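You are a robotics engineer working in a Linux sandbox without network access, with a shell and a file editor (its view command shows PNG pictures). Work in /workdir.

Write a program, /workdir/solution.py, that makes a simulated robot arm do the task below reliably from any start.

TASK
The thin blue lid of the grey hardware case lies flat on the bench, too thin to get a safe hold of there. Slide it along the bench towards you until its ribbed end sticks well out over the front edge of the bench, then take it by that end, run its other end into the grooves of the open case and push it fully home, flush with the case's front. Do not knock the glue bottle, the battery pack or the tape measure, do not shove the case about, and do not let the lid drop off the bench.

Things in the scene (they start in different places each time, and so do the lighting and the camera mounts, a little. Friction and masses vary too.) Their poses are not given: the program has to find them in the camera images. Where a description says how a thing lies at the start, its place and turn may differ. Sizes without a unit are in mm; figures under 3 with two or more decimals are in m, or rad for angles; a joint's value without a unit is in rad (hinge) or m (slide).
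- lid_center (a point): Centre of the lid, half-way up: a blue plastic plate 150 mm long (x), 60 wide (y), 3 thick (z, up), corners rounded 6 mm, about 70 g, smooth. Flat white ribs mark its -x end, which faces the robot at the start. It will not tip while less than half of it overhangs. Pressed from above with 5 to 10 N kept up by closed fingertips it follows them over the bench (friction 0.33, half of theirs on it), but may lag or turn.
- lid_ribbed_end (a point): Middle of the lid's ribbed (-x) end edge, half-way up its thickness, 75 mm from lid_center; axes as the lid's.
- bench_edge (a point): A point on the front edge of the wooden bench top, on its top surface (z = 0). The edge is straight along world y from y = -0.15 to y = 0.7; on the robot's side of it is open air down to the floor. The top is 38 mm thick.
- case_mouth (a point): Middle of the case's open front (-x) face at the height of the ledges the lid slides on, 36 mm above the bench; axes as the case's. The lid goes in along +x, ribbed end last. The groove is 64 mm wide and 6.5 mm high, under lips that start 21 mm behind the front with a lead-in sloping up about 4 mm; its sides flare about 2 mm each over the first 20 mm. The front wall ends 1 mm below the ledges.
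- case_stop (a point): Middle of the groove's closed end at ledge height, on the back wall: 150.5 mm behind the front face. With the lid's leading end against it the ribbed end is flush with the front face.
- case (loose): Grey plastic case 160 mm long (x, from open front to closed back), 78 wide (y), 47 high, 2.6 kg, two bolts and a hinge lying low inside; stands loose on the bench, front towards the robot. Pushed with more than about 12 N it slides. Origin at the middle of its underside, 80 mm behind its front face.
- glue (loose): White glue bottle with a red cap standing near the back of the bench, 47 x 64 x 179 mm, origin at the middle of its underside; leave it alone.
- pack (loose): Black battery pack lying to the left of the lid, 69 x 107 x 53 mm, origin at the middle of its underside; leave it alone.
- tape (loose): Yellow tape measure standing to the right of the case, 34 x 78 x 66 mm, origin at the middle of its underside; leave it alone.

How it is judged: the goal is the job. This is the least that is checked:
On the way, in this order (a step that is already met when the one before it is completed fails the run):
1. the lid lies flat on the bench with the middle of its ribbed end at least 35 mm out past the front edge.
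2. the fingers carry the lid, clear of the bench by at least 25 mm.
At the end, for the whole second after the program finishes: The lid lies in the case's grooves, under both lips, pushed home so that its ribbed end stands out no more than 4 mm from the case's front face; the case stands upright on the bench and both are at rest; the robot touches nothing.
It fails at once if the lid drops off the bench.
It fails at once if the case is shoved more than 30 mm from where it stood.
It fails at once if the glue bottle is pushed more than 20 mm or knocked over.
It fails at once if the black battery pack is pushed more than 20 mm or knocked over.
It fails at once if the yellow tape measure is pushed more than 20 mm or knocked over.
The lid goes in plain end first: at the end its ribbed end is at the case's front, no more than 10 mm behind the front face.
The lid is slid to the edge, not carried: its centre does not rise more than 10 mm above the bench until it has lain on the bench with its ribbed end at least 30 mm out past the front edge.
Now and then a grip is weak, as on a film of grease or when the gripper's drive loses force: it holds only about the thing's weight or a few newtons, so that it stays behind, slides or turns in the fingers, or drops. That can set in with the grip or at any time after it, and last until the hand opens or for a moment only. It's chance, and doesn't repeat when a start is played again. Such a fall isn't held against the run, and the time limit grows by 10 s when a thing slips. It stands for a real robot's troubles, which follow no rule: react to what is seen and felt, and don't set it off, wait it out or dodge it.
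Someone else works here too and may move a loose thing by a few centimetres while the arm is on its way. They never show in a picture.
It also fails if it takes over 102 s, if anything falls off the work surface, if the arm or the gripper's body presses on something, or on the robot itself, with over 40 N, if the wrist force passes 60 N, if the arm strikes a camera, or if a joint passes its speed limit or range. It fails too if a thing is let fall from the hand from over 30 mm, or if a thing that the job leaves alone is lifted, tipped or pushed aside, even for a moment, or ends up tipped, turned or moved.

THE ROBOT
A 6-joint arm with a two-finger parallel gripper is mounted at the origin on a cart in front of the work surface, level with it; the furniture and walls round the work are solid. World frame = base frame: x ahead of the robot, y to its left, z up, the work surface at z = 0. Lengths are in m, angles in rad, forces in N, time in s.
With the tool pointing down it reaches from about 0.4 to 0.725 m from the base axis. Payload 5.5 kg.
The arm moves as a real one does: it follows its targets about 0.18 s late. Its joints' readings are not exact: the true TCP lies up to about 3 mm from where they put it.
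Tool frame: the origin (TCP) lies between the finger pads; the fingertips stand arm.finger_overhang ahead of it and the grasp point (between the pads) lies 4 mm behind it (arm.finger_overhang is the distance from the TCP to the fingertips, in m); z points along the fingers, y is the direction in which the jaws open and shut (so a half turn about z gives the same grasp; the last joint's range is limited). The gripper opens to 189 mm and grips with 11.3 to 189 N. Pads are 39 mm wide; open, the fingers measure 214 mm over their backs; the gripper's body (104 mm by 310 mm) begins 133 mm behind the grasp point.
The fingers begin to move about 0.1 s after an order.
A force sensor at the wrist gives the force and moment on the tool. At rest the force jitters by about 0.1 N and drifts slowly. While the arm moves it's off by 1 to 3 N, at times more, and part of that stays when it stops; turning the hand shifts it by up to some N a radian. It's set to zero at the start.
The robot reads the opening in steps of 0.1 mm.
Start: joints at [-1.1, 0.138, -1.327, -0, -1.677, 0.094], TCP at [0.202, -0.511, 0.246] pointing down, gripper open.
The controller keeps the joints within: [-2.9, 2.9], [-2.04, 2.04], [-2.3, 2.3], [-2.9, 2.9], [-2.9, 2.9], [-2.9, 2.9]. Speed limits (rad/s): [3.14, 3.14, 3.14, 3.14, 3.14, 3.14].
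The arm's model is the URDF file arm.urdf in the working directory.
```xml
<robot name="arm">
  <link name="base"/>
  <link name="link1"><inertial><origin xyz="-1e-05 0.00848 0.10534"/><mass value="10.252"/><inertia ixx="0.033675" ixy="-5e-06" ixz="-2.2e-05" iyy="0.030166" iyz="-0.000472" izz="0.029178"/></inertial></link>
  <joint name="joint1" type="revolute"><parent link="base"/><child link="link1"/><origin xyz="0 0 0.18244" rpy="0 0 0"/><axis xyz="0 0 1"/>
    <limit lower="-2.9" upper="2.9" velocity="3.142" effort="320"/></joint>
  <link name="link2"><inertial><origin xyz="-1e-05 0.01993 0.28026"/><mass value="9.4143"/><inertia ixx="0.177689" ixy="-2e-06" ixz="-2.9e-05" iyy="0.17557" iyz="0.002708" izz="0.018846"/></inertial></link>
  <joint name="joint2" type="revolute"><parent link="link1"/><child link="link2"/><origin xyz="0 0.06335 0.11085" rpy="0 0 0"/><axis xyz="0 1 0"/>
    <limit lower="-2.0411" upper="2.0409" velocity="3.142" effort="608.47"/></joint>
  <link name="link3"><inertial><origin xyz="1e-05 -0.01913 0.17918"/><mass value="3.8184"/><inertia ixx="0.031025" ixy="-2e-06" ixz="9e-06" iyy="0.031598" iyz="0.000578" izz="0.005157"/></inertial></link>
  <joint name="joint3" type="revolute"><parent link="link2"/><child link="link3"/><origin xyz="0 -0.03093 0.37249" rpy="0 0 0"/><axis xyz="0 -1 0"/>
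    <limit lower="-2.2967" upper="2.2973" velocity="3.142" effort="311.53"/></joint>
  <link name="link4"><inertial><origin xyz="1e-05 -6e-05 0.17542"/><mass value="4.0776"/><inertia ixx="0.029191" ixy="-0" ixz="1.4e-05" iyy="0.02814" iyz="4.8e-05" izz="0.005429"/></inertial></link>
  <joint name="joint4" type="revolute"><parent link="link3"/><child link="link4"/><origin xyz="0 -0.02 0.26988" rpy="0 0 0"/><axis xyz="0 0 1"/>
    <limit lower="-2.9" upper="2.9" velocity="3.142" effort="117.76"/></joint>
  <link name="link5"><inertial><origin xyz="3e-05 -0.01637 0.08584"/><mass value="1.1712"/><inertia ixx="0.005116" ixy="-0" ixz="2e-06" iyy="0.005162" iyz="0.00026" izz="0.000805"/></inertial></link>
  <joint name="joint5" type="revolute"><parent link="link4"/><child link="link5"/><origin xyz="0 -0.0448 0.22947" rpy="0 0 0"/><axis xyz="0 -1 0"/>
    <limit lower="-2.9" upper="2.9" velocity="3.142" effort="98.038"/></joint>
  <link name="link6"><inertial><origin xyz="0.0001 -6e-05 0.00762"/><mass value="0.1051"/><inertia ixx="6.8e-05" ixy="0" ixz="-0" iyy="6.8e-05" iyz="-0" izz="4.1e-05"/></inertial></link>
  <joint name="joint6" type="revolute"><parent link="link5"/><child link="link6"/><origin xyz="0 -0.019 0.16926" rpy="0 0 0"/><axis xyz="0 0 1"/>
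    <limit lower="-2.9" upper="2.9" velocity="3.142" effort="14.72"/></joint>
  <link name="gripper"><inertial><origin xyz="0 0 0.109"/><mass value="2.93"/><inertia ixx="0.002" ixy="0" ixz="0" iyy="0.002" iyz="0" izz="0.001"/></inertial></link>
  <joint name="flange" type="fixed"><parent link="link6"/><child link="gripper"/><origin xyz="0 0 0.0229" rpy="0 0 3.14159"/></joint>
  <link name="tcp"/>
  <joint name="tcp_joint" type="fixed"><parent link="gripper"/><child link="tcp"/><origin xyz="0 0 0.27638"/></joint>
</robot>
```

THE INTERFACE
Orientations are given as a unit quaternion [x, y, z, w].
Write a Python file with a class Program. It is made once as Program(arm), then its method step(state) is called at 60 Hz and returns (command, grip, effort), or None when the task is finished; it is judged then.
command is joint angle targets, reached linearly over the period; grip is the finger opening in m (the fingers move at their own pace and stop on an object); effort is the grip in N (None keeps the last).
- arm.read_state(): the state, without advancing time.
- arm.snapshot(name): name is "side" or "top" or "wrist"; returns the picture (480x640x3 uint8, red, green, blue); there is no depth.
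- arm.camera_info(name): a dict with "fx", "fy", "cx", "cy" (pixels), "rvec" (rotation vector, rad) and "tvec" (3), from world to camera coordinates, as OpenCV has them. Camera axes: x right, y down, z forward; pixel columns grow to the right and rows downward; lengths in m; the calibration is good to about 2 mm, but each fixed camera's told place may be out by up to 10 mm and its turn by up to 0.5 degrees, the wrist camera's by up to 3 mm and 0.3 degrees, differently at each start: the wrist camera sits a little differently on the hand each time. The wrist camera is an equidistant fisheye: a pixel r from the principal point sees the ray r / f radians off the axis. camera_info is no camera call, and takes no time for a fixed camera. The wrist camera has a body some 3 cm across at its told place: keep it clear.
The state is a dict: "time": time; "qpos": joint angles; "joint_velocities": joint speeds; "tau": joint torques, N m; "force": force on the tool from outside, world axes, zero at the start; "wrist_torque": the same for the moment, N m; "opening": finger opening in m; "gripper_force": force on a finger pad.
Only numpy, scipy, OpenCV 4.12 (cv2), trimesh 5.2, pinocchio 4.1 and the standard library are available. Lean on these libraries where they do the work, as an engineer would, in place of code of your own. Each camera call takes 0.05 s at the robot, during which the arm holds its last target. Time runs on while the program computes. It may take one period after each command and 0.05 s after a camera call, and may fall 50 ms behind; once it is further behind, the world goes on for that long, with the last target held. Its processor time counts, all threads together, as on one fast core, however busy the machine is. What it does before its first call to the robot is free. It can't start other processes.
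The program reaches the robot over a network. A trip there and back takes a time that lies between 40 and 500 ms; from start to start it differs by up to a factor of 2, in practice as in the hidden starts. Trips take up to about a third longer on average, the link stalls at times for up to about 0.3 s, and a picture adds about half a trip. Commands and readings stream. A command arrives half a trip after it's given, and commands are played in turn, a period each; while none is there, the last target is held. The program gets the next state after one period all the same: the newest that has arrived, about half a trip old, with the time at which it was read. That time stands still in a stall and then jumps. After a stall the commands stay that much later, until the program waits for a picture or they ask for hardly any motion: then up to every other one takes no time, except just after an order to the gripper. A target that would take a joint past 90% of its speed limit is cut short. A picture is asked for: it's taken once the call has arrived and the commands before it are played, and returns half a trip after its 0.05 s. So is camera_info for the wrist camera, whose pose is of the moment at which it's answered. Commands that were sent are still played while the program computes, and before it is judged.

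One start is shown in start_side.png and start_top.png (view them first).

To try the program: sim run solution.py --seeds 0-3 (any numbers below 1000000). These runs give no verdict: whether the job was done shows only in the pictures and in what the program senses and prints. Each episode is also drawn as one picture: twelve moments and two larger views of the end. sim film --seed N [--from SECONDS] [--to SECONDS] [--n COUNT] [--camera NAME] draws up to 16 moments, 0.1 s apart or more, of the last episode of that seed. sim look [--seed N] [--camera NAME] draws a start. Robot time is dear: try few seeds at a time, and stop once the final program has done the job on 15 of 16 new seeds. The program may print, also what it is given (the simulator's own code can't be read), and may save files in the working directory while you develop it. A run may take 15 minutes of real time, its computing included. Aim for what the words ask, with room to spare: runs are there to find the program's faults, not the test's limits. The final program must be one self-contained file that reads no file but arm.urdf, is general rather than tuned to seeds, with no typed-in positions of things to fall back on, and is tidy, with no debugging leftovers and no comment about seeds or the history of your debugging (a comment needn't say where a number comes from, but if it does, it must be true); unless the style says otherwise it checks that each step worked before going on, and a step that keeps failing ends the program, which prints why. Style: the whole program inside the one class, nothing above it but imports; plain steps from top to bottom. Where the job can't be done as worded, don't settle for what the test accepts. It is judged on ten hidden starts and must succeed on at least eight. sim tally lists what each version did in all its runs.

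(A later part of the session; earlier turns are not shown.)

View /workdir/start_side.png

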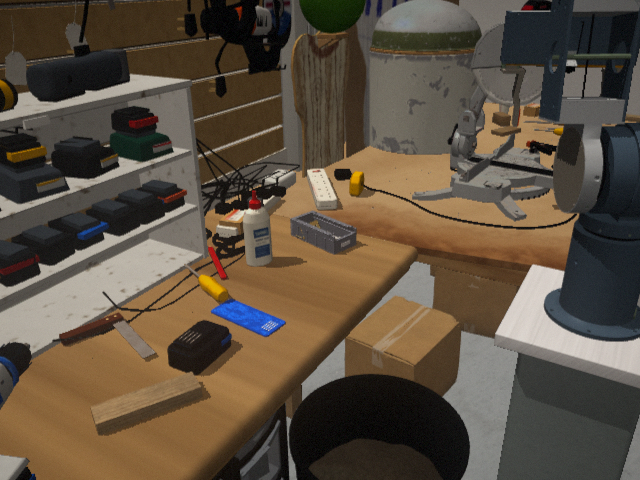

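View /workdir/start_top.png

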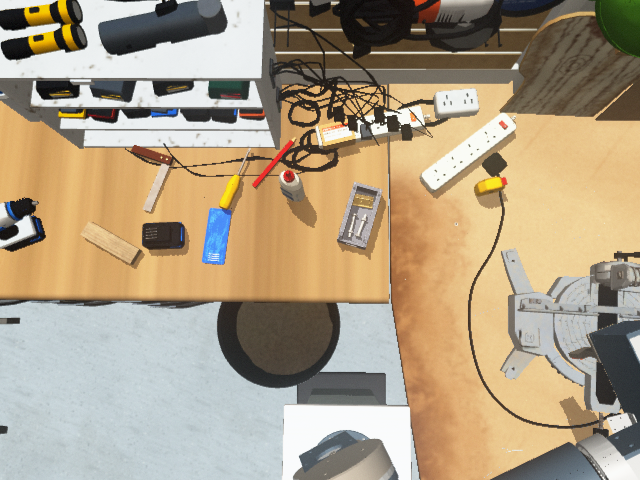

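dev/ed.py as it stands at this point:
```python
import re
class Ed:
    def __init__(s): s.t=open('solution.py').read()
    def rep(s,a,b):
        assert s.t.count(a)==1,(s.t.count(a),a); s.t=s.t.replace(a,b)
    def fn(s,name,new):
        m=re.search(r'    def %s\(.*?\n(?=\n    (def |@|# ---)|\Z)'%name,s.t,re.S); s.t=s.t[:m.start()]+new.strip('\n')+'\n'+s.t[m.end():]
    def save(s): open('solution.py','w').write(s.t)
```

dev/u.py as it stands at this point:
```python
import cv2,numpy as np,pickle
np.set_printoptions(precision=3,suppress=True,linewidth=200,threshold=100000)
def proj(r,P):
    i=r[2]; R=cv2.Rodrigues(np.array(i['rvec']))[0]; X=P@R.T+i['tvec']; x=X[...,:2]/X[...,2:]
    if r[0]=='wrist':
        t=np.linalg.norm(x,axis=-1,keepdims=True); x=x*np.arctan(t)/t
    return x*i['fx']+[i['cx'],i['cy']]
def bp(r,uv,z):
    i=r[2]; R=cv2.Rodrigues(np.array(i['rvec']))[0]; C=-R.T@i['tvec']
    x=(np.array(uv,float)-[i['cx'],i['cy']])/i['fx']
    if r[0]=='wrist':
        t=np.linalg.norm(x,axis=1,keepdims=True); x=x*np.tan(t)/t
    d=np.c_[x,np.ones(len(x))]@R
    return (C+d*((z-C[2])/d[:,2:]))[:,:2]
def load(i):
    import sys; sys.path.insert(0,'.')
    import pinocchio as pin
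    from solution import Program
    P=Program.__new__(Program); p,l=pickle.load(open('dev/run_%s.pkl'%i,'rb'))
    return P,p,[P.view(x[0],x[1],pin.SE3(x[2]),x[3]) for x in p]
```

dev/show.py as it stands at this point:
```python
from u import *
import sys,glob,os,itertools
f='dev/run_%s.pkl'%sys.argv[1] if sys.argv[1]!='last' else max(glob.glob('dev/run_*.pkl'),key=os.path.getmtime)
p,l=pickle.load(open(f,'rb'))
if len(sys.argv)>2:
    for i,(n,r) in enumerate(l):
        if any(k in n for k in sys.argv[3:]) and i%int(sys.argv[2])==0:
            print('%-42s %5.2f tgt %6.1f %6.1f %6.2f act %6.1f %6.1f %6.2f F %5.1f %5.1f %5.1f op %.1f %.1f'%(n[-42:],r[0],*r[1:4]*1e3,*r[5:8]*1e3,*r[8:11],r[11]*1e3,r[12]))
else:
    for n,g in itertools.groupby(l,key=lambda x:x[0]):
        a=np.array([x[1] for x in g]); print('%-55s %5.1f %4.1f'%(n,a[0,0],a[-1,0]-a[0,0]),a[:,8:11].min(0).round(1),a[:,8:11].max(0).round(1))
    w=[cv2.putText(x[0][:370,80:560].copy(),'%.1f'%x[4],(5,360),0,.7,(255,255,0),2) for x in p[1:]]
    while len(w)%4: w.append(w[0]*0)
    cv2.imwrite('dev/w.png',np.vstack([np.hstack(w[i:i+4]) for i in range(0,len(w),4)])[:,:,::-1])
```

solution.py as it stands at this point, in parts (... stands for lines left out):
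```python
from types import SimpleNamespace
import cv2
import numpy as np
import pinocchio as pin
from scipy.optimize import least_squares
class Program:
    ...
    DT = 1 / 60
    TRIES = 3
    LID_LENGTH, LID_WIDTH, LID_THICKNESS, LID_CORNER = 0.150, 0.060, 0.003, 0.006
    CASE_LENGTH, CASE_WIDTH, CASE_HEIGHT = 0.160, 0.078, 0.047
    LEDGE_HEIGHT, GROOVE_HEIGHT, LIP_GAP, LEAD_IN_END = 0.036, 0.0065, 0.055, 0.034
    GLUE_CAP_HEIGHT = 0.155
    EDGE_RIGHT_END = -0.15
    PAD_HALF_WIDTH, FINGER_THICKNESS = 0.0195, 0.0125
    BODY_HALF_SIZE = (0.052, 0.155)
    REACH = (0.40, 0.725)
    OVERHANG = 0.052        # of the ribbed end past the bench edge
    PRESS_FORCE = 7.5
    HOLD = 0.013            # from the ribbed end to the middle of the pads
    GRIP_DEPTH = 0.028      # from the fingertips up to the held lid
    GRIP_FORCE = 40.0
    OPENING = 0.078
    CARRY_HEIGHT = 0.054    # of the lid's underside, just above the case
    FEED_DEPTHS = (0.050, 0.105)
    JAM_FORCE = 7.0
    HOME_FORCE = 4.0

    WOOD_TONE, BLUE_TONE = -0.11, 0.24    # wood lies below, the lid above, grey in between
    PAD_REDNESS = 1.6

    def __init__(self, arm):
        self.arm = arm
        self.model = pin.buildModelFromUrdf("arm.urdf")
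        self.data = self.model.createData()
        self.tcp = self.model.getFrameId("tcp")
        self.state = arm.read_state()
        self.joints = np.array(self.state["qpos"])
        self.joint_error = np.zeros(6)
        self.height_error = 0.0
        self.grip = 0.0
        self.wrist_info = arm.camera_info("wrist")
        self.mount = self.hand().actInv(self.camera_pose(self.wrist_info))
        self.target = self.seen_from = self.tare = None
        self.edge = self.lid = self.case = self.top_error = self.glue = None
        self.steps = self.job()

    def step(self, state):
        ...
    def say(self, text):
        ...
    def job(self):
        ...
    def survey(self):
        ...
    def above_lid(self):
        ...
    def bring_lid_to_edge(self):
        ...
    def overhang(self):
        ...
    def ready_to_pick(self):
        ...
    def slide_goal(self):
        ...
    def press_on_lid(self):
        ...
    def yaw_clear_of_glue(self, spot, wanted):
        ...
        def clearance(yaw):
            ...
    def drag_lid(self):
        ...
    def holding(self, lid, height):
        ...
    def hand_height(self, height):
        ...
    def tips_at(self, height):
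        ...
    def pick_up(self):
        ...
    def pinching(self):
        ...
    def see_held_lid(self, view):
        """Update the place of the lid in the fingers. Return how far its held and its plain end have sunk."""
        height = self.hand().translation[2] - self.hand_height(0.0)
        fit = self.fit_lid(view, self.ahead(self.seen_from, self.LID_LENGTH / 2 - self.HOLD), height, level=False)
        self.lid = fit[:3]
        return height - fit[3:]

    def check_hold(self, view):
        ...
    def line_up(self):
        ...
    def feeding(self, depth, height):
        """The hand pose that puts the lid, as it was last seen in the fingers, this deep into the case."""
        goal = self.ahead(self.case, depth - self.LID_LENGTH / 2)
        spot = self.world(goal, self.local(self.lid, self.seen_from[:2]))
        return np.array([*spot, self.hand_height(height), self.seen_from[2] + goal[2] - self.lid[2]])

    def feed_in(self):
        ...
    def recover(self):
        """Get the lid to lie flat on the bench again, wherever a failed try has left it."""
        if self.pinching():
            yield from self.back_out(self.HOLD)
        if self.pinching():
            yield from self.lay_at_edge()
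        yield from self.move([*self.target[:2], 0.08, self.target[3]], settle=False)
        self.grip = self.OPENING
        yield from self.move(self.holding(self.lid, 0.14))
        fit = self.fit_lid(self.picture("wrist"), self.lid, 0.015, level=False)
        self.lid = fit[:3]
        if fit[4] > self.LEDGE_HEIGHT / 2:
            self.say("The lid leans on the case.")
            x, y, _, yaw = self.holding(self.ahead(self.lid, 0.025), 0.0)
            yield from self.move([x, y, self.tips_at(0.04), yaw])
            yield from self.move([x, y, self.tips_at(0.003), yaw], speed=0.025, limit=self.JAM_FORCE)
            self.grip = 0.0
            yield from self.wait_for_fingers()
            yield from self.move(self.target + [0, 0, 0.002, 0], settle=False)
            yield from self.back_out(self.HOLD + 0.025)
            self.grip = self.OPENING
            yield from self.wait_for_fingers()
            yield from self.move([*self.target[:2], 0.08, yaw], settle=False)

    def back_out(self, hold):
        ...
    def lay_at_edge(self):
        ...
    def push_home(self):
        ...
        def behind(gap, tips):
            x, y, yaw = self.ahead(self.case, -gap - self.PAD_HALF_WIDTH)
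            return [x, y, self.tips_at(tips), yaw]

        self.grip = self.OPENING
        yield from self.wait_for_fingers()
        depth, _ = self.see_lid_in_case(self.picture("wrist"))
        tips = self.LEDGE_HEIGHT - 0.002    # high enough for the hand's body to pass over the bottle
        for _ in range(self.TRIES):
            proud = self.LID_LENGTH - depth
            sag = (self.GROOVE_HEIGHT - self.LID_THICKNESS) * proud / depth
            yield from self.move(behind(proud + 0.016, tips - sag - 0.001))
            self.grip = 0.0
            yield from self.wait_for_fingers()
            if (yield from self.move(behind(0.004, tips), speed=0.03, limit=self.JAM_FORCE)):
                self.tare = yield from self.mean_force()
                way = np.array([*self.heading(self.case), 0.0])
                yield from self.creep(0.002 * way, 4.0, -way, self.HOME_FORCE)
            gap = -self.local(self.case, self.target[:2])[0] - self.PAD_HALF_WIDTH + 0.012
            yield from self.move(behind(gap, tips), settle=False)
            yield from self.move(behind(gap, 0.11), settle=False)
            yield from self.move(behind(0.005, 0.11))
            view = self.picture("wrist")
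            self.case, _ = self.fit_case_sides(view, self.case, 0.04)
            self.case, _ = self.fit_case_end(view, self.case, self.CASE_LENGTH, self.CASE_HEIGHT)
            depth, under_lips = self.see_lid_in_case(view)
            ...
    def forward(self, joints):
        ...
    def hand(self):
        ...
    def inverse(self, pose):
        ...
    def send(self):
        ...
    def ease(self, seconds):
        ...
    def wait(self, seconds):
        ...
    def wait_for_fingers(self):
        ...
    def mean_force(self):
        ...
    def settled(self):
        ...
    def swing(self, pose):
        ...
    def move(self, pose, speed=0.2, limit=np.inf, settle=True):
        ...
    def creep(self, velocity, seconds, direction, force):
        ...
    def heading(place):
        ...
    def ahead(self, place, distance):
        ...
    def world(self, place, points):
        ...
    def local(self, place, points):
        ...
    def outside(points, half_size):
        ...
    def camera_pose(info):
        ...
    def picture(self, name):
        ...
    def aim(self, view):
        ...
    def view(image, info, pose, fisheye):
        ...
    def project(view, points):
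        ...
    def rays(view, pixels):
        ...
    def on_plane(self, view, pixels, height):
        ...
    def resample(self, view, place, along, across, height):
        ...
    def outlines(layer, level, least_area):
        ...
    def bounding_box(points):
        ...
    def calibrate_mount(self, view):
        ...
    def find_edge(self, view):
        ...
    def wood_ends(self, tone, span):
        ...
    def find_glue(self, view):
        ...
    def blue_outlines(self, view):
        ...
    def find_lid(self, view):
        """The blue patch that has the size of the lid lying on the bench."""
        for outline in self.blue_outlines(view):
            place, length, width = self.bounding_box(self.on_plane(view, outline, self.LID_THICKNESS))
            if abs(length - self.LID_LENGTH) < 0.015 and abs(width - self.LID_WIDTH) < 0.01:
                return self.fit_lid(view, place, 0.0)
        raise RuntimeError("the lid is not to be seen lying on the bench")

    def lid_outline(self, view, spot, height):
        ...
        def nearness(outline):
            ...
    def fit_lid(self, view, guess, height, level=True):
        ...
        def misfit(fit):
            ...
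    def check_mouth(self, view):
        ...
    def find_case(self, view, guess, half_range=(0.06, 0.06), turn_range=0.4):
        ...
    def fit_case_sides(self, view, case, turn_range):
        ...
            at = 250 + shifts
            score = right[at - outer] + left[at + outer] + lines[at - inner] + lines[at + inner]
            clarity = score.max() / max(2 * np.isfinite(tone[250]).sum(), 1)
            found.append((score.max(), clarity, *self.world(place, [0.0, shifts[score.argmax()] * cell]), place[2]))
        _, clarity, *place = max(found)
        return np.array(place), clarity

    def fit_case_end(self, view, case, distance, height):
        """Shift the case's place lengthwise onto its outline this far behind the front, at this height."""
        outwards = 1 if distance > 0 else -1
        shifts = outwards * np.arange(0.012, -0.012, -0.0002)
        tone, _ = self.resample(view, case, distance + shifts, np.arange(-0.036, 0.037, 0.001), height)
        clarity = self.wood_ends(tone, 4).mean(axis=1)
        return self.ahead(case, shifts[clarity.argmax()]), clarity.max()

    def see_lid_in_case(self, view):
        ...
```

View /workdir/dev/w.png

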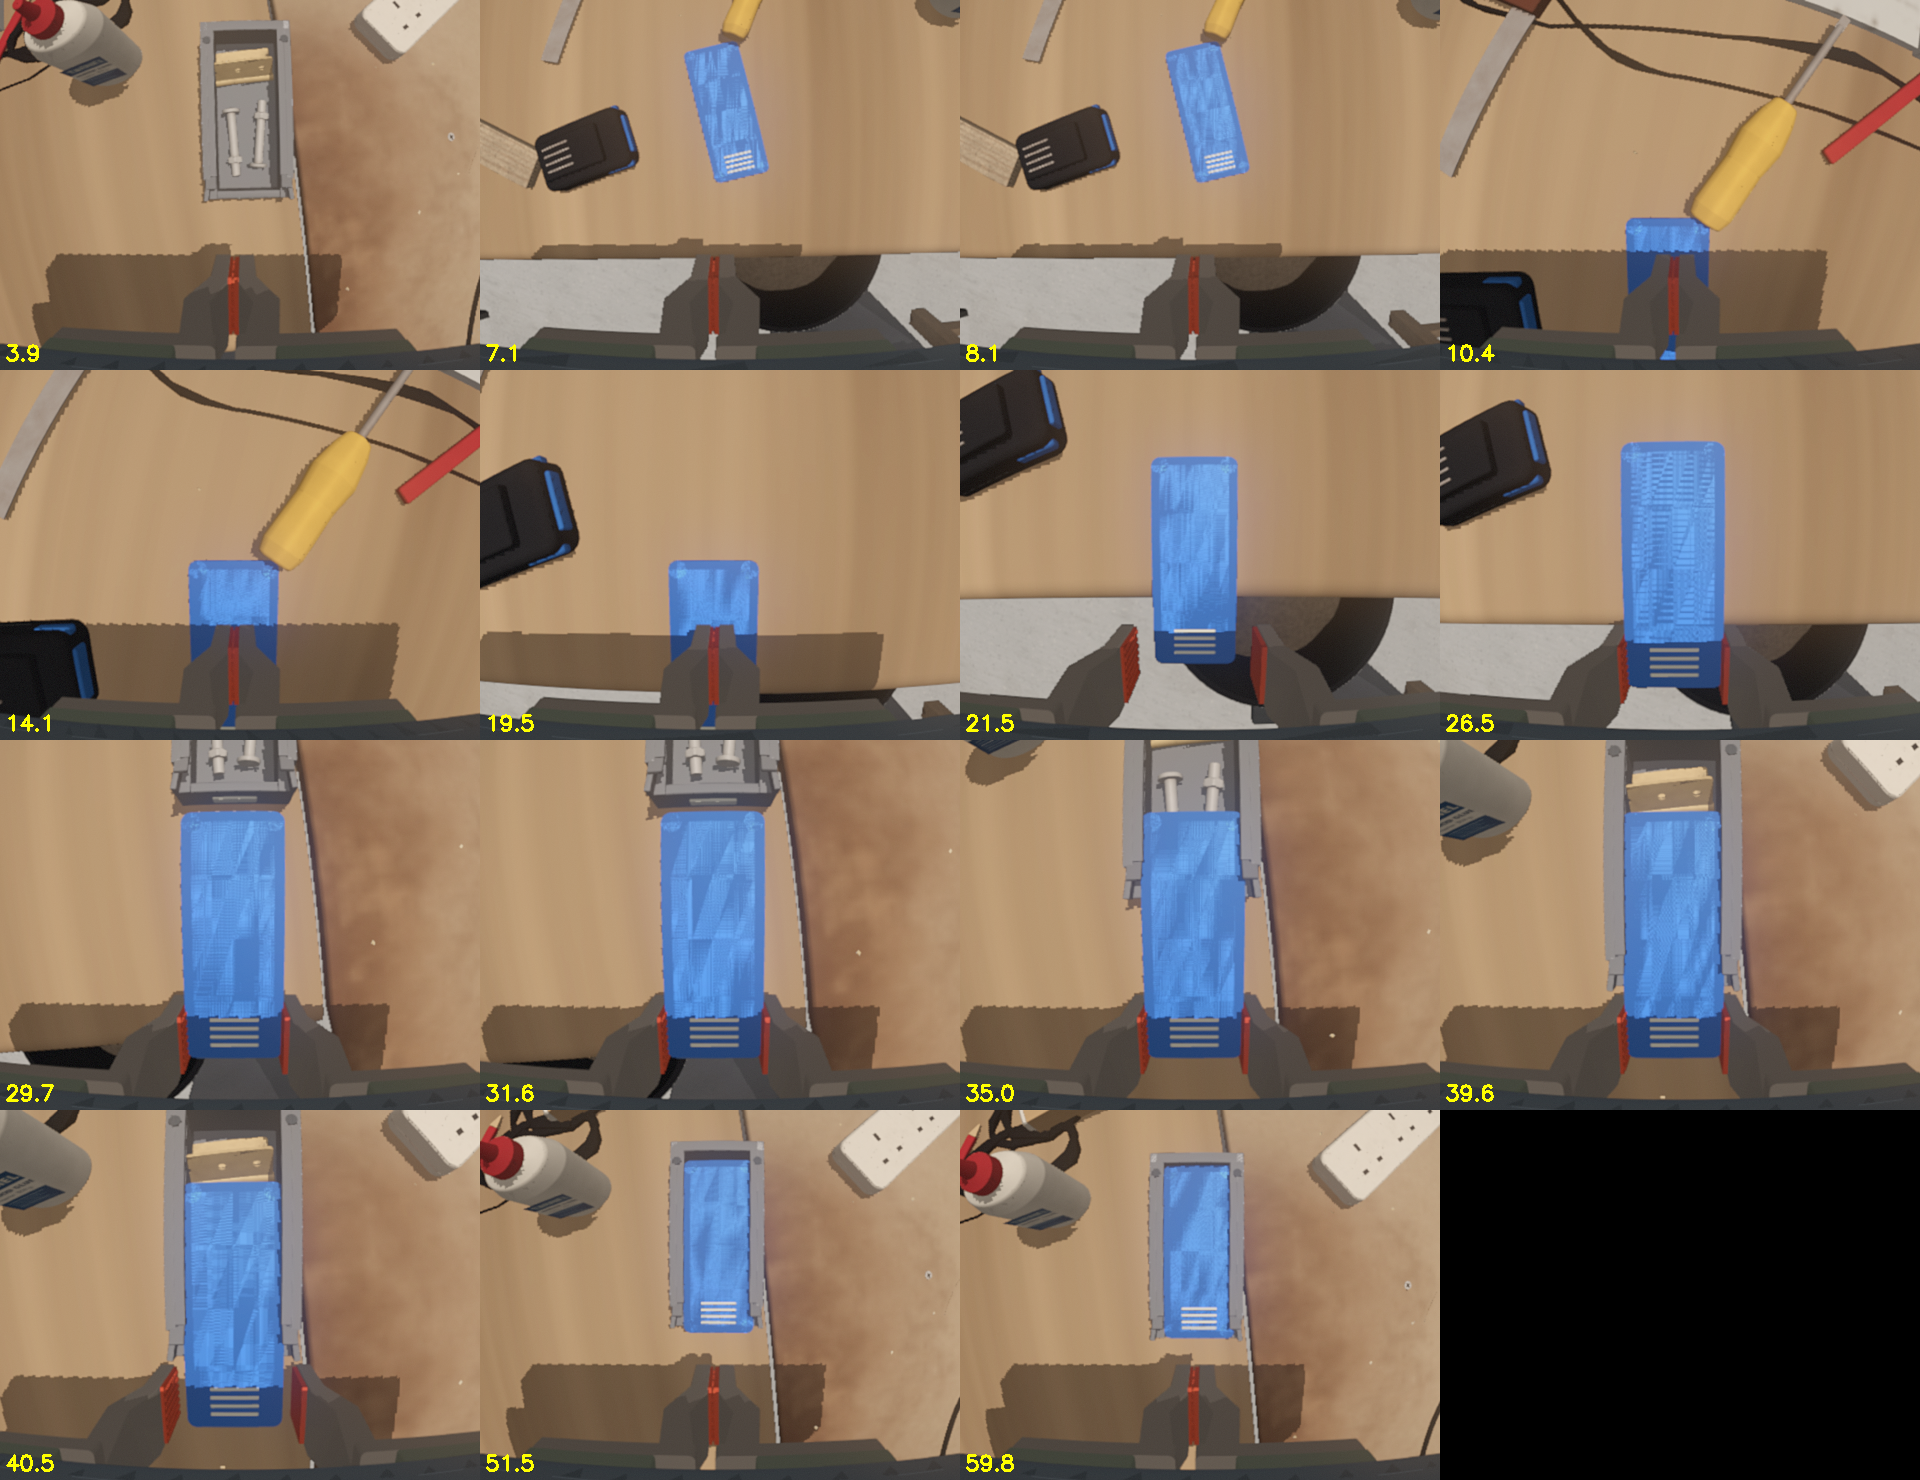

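```bash
cd /workdir; cat > dev/e5.py <<'E'
from ed import Ed
e=Ed()
e.rep('''        self.lid = fit[:3]
        return height - fit[3:]''','''        self.lid = fit[:3]
        self.grasp = [*self.local(self.lid, self.seen_from[:2]), self.seen_from[2] - self.lid[2]]
        return height - fit[3:]''')
e.rep("self.target = self.seen_from =","self.target = self.seen_from = self.grasp =")
e.rep('''        spot = self.world(goal, self.local(self.lid, self.seen_from[:2]))
        return np.array([*spot, self.hand_height(height), self.seen_from[2] + goal[2] - self.lid[2]])''',
'''        return np.array([*self.world(goal, self.grasp[:2]), self.hand_height(height), goal[2] + self.grasp[2]])''')
e.rep("JAM_FORCE = 7.0","JAM_FORCE = 4.5"); e.rep("HOME_FORCE = 4.0","HOME_FORCE = 2.5")
e.rep('''        yield from self.move(self.holding(self.lid, 0.14))
        fit = self.fit_lid(self.picture("wrist"), self.lid, 0.015, level=False)
        self.lid = fit[:3]
        if fit[4] > self.LEDGE_HEIGHT / 2:
''','''        yield from self.move([max(self.target[0] - 0.03, self.edge - 0.03), self.target[1], 0.17, 0.0])
        view = self.picture("wrist")
        self.lid = self.find_lid(view)
        along, across = self.local(self.case, self.ahead(self.lid, self.LID_LENGTH / 2)[:2])
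        fit = self.fit_lid(view, self.lid, 0.015, level=False)
        if along > -0.01 and abs(across) < self.CASE_WIDTH and fit[4] > self.LEDGE_HEIGHT / 2:
''')
e.rep("self.holding(self.ahead(self.lid, 0.025), 0.0)","self.holding(self.ahead(fit, 0.025), 0.0)")
e.rep("< 0.015 and abs(width - self.LID_WIDTH) < 0.01:","< 0.02 and abs(width - self.LID_WIDTH) < 0.012:")
e.rep("def fit_case_end(self, view, case, distance, height):","def fit_case_end(self, view, case, distance, height, half_range=0.012):")
e.rep("np.arange(0.012, -0.012, -0.0002)","np.arange(half_range, -half_range, -0.0002)")
e.rep("self.CASE_LENGTH, self.CASE_HEIGHT)\n","self.CASE_LENGTH, self.CASE_HEIGHT, 0.02)\n")
e.save()
E
python3 dev/e5.py; cat > dev/ends.py <<'E'
from u import *
import sys,re
ids=re.findall(r'seed (\d+):.*?id (\d+)',open(sys.argv[1]).read(),re.S); W=[]
for s,i in ids:
    p,l=pickle.load(open('dev/run_%s.pkl'%i,'rb'))
    W.append(cv2.putText(cv2.resize(p[-1][0][:270,230:410],None,fx=4/3,fy=4/3),s,(5,25),0,.8,(255,255,0),2))
    o=[]
    for k in ('drag_lid','pick_up','line_up','feed_in','recover','push_home'):
        a=np.array([r[8:11] for n,r in l if k in n])
        if len(a): o.append('%s %.1f'%(k,np.linalg.norm(a,axis=1).max())+(' (z p10 %.1f med %.1f)'%tuple(np.percentile(a[:,2],[10,50])) if k=='drag_lid' else ''))
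    print(s,i,*o)
while len(W)>8 and len(W)%8: W.append(W[0]*0)
cv2.imwrite('dev/w.png',np.vstack([np.hstack(W[i:i+8]) for i in range(0,len(W),8)])[:,:,::-1])
E
sim run dev/wrap.py --seeds 2-7 > dev/o.txt; grep -v -e fit_lid -e find_glue -e drawn -e printed dev/o.txt; python3 dev/ends.py dev/o.txt
```

View /workdir/dev/w.png

```text
seed 2: ran (52.63 s, 1.18 s of it while the program computed)
  peaks (forces smoothed over 0.04 s; joint_speed as a share of its limit): {'wrist_N': 8.09, 'joint_speed': 0.3}; upsets: ['lid was moved 19 mm at 6.3 s']
    id 20367
       0.5 fit_case_sides [ 0.5708 -0.0197 -0.186   0.4545] 
       0.5 fit_case_end [ 0.5751 -0.0205 -0.186   0.3246] 
       0.5 find_case [ 0.5751 -0.0205 -0.186 ] 
       7.6 find_edge [0.411 0.012] 
       7.6 find_edge [0.411 0.   ] 
       7.6 fit_case_sides [ 0.5657 -0.0219 -0.18    0.723 ] 
       7.6 fit_case_end [ 0.5661 -0.0219 -0.18    0.4412] 
       7.6 find_case [ 0.5661 -0.0219 -0.18  ] 
       8.9 yaw_clear_of_glue [-0.1178] 
     22.2 s  The ribbed end overhangs by 52 mm.
       27.7 see_held_lid [0.0009 0.0014] 
       30.6 see_held_lid [0.0013 0.0014] 
       30.6 fit_case_sides [ 0.5661 -0.0217 -0.18    0.9301] 
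       30.6 fit_case_end [ 0.5661 -0.0217 -0.18    0.5544] 
       32.8 see_held_lid [0.0013 0.0014] 
       32.8 fit_case_sides [ 0.5662 -0.0215 -0.18    0.9651] 
       32.8 fit_case_end [ 0.566  -0.0215 -0.18    0.5849] 
       36.4 see_lid_in_case [0.0502 1.    ] [-0.0276  0.0281]
       36.4 fit_case_sides [ 0.566  -0.0215 -0.178   0.8243] 
       39.9 see_lid_in_case [0.1049 1.    ] [-0.0277  0.0281]
       39.9 fit_case_sides [ 0.566  -0.0211 -0.182   0.8194] 
     39.9 s  The lid is 105 mm into the grooves.
       41.2 see_lid_in_case [0.1047 1.    ] [-0.0278  0.028 ]
       51.1 fit_case_sides [ 0.566  -0.0215 -0.182   0.6909] 
       51.1 fit_case_end [ 0.5547 -0.0195 -0.182   0.4755] 
       51.1 see_lid_in_case [0.1607 1.    ] [-0.0276  0.0277]
     51.1 s  The ribbed end stands -10.7 mm out of the case.
     51.1 s  The lid is home.
    herr 0.0007385410711545741 jerr 0.012000000000000052 mount [ 0.0861  0.0034 -0.2362]
seed 3: ran (49.55 s, 1.17 s of it while the program computed)
  peaks (forces smoothed over 0.04 s; joint_speed as a share of its limit): {'wrist_N': 8.13, 'joint_speed': 0.3}; upsets: ['lid was moved 25 mm at 5.5 s']
    id 70392
       0.4 fit_case_sides [ 0.5262 -0.0657 -0.222   0.4082] 
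       0.4 fit_case_end [ 0.5305 -0.0666 -0.222   0.3241] 
       0.4 find_case [ 0.5305 -0.0666 -0.222 ] 
       7.3 find_edge [0.4118 0.014 ] 
       7.3 find_edge [0.4113 0.    ] 
       7.3 fit_case_sides [ 0.5322 -0.059  -0.218   0.6522] 
       7.3 fit_case_end [ 0.5301 -0.0585 -0.218   0.4751] 
       7.3 find_case [ 0.5301 -0.0585 -0.218 ] 
       8.7 yaw_clear_of_glue [0.1497] 
     20.6 s  The ribbed end overhangs by 51 mm.
       25.8 see_held_lid [ 0.0006 -0.0002] 
       29.0 see_held_lid [-0.0004  0.    ] 
       29.0 fit_case_sides [ 0.53   -0.0589 -0.218   0.9576] 
       29.0 fit_case_end [ 0.5309 -0.0591 -0.218   0.4924] 
       31.0 see_held_lid [-0.0004  0.0002] 
       31.0 fit_case_sides [ 0.531  -0.0589 -0.218   1.0264] 
       31.0 fit_case_end [ 0.5312 -0.0589 -0.218   0.5147] 
       34.5 see_lid_in_case [0.0504 1.    ] [-0.0277  0.0285]
       34.5 fit_case_sides [ 0.5312 -0.0587 -0.218   0.8554] 
       38.0 see_lid_in_case [0.1053 1.    ] [-0.0279  0.0286]
       38.0 fit_case_sides [ 0.5312 -0.0587 -0.216   0.8085] 
     38.0 s  The lid is 105 mm into the grooves.
       39.2 see_lid_in_case [0.1049 1.    ] [-0.028   0.0285]
       48.0 fit_case_sides [ 0.5313 -0.0586 -0.218   0.646 ] 
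       48.0 fit_case_end [ 0.5197 -0.056  -0.218   0.4953] 
       48.0 see_lid_in_case [0.1613 1.    ] [-0.0279  0.0283]
     48.0 s  The ribbed end stands -11.3 mm out of the case.
     48.0 s  The lid is home.
    herr 0.0007064879234510817 jerr 0.014000000000000054 mount [ 0.0854  0.0042 -0.2362]
seed 4: ran (68.49 s, 1.05 s of it while the program computed)
  peaks (forces smoothed over 0.04 s; joint_speed as a share of its limit): {'wrist_N': 8.41, 'joint_speed': 0.29}
    id 55064
       0.4 fit_case_sides [ 0.5529 -0.1068 -0.336   0.5056] 
       0.4 fit_case_end [ 0.5578 -0.1085 -0.336   0.3794] 
       0.4 find_case [ 0.5578 -0.1085 -0.336 ] 
       7.1 find_edge [0.4125 0.018 ] 
       7.1 find_edge [0.4125 0.    ] 
       7.1 fit_case_sides [ 0.5662 -0.112  -0.322   0.731 ] 
       7.1 fit_case_end [ 0.5673 -0.1124 -0.322   0.46  ] 
       7.1 find_case [ 0.5673 -0.1124 -0.322 ] 
       9.0 yaw_clear_of_glue [0.05] 
     22.4 s  The ribbed end overhangs by 51 mm.
       27.5 see_held_lid [0.0022 0.0044] 
     27.5 s  The lid has slipped in the fingers.
       28.9 see_held_lid [0.0024 0.0043] 
     38.3 s  The ribbed end overhangs by 50 mm.
       43.6 see_held_lid [0.0031 0.0128] 
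     43.6 s  The lid has slipped in the fingers.
       44.9 see_held_lid [0.0031 0.0128] 
     54.5 s  The ribbed end overhangs by 50 mm.
       59.7 see_held_lid [0.0024 0.0043] 
     59.7 s  The lid has slipped in the fingers.
       61.0 see_held_lid [0.0025 0.0043] 
     67.0 s  Giving up: the lid could not be brought into the grooves.
    herr 0.0006939602925922876 jerr 0.018000000000000058 mount [ 0.084   0.0041 -0.2362]
seed 5: ran (50.06 s, 1.18 s of it while the program computed)
  peaks (forces smoothed over 0.04 s; joint_speed as a share of its limit): {'wrist_N': 7.47, 'joint_speed': 0.31}
    id 25461
       0.5 fit_case_sides [ 0.5625  0.0107 -0.24    0.447 ] 
       0.5 fit_case_end [ 0.5671  0.0095 -0.24    0.355 ] 
       0.5 find_case [ 0.5671  0.0095 -0.24  ] 
       6.8 find_edge [0.4141 0.012 ] 
       6.8 find_edge [0.4141 0.    ] 
       6.8 fit_case_sides [ 0.5703  0.0099 -0.23    0.7321] 
       6.8 fit_case_end [ 0.5691  0.0102 -0.23    0.4848] 
       6.8 find_case [ 0.5691  0.0102 -0.23  ] 
       8.1 yaw_clear_of_glue [-0.4] 
     22.9 s  The ribbed end overhangs by 51 mm.
       28.0 see_held_lid [0.0015 0.0017] 
       30.1 see_held_lid [0.0016 0.0021] 
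       30.1 fit_case_sides [ 0.5691  0.01   -0.23    0.7431] 
       30.1 fit_case_end [ 0.5695  0.0099 -0.23    0.5287] 
       32.2 see_held_lid [0.0015 0.0024] 
       32.2 fit_case_sides [ 0.5695  0.0101 -0.23    0.8358] 
       32.2 fit_case_end [ 0.5695  0.0101 -0.23    0.5668] 
       35.7 see_lid_in_case [0.05 1.  ] [-0.0273  0.0282]
       35.7 fit_case_sides [ 0.5695  0.0101 -0.228   0.731 ] 
       39.1 see_lid_in_case [0.1048 1.    ] [-0.0278  0.0282]
       39.1 fit_case_sides [ 0.5696  0.0105 -0.232   0.7026] 
     39.1 s  The lid is 105 mm into the grooves.
       40.0 see_lid_in_case [0.1044 1.    ] [-0.0277  0.028 ]
       48.5 fit_case_sides [ 0.5696  0.0103 -0.232   0.6784] 
       48.5 fit_case_end [ 0.568   0.0106 -0.232   0.4286] 
       48.5 see_lid_in_case [0.151 1.   ] [-0.0276  0.0277]
     48.5 s  The ribbed end stands -1.0 mm out of the case.
     48.5 s  The lid is home.
    herr 0.0007622773256813591 jerr 0.012000000000000052 mount [ 0.0833  0.0031 -0.2362]
seed 6: ran (52.36 s, 1.18 s of it while the program computed)
  peaks (forces smoothed over 0.04 s; joint_speed as a share of its limit): {'wrist_N': 9.72, 'joint_speed': 0.3}
    id 77393
       0.4 fit_case_sides [ 0.622  -0.0816 -0.194   0.4341] 
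       0.4 fit_case_end [ 0.6228 -0.0818 -0.194   0.226 ] 
       0.4 find_case [ 0.6228 -0.0818 -0.194 ] 
       7.4 find_edge [0.4126 0.016 ] 
       7.4 find_edge [0.4126 0.    ] 
       7.4 fit_case_sides [ 0.6236 -0.0777 -0.198   0.7988] 
       7.4 fit_case_end [ 0.6222 -0.0774 -0.198   0.5364] 
       7.4 find_case [ 0.6222 -0.0774 -0.198 ] 
       8.8 yaw_clear_of_glue [-0.1099] 
     23.4 s  The ribbed end overhangs by 51 mm.
       28.6 see_held_lid [-0.0024  0.0001] 
       31.7 see_held_lid [-0.0018  0.0001] 
       31.7 fit_case_sides [ 0.6222 -0.0776 -0.198   1.078 ] 
       31.7 fit_case_end [ 0.6239 -0.078  -0.198   0.5635] 
       33.8 see_held_lid [-0.0018  0.0003] 
       33.8 fit_case_sides [ 0.624  -0.0778 -0.198   1.1485] 
       33.8 fit_case_end [ 0.624  -0.0778 -0.198   0.6026] 
       37.5 see_lid_in_case [0.0503 1.    ] [-0.0279  0.0284]
       37.5 fit_case_sides [ 0.6239 -0.0779 -0.194   0.9465] 
       40.8 see_lid_in_case [0.1052 1.    ] [-0.0282  0.0285]
       40.8 fit_case_sides [ 0.624  -0.0774 -0.2     0.8991] 
     40.8 s  The lid is 105 mm into the grooves.
       42.0 see_lid_in_case [0.1049 1.    ] [-0.0282  0.0284]
       50.8 fit_case_sides [ 0.624  -0.0776 -0.198   0.7304] 
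       50.8 fit_case_end [ 0.6228 -0.0773 -0.198   0.4942] 
       50.8 see_lid_in_case [0.1504 1.    ] [-0.0281  0.028 ]
     50.8 s  The ribbed end stands -0.4 mm out of the case.
     50.8 s  The lid is home.
    herr 0.0007479915791615104 jerr 0.016000000000000056 mount [ 0.0861  0.003  -0.2362]
seed 7: ran (50.66 s, 1.16 s of it while the program computed)
  peaks (forces smoothed over 0.04 s; joint_speed as a share of its limit): {'wrist_N': 8.27, 'joint_speed': 0.3}
    id 71587
       0.4 fit_case_sides [ 0.5816 -0.0177  0.046   0.4586] 
       0.4 fit_case_end [ 0.5858 -0.0175  0.046   0.3414] 
       0.4 find_case [ 0.5858 -0.0175  0.046 ] 
       7.2 find_edge [0.413 0.014] 
       7.2 find_edge [0.413 0.   ] 
       7.2 fit_case_sides [ 0.5829 -0.0181  0.052   0.762 ] 
       7.2 fit_case_end [ 0.5827 -0.0182  0.052   0.5428] 
       7.2 find_case [ 0.5827 -0.0182  0.052 ] 
       8.9 yaw_clear_of_glue [-0.133] 
     22.7 s  The ribbed end overhangs by 51 mm.
       27.7 see_held_lid [0.0004 0.0011] 
       30.8 see_held_lid [-0.0002  0.0016] 
       30.8 fit_case_sides [ 0.5826 -0.0178  0.052   0.916 ] 
       30.8 fit_case_end [ 0.5832 -0.0177  0.052   0.5692] 
       32.8 see_held_lid [-0.0003  0.0016] 
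       32.8 fit_case_sides [ 0.5832 -0.0175  0.052   0.9422] 
       32.8 fit_case_end [ 0.5834 -0.0175  0.052   0.5876] 
       36.3 see_lid_in_case [0.0504 1.    ] [-0.0281  0.0279]
       36.3 fit_case_sides [ 0.5834 -0.0176  0.048   0.8255] 
       39.5 see_lid_in_case [0.1049 1.    ] [-0.028   0.0283]
       39.5 fit_case_sides [ 0.5834 -0.0179  0.052   0.8094] 
     39.5 s  The lid is 105 mm into the grooves.
       40.5 see_lid_in_case [0.1045 1.    ] [-0.0281  0.0282]
       49.1 fit_case_sides [ 0.5835 -0.0183  0.054   0.6844] 
       49.1 fit_case_end [ 0.5819 -0.0184  0.054   0.4878] 
       49.1 see_lid_in_case [0.151 1.   ] [-0.0279  0.028 ]
     49.1 s  The ribbed end stands -1.0 mm out of the case.
     49.1 s  The lid is home.
    herr 0.0007842213194181984 jerr 0.014000000000000054 mount [ 0.0861  0.0049 -0.2362]
6 run
2 20367 drag_lid 8.5 (z p10 5.9 med 6.5) pick_up 3.9 line_up 3.0 feed_in 2.3 push_home 8.5
3 70392 drag_lid 8.0 (z p10 5.3 med 6.2) pick_up 3.9 line_up 3.5 feed_in 1.9 push_home 10.3
4 55064 drag_lid 9.0 (z p10 6.2 med 7.0) pick_up 3.3 recover 4.4
5 25461 drag_lid 7.9 (z p10 5.9 med 6.6) pick_up 3.2 line_up 3.6 feed_in 1.7 push_home 8.1
6 77393 drag_lid 10.3 (z p10 6.5 med 7.1) pick_up 3.8 line_up 3.7 feed_in 1.8 push_home 9.2
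7 71587 drag_lid 8.6 (z p10 6.7 med 7.4) pick_up 3.6 line_up 4.0 feed_in 1.7 push_home 7.9
```

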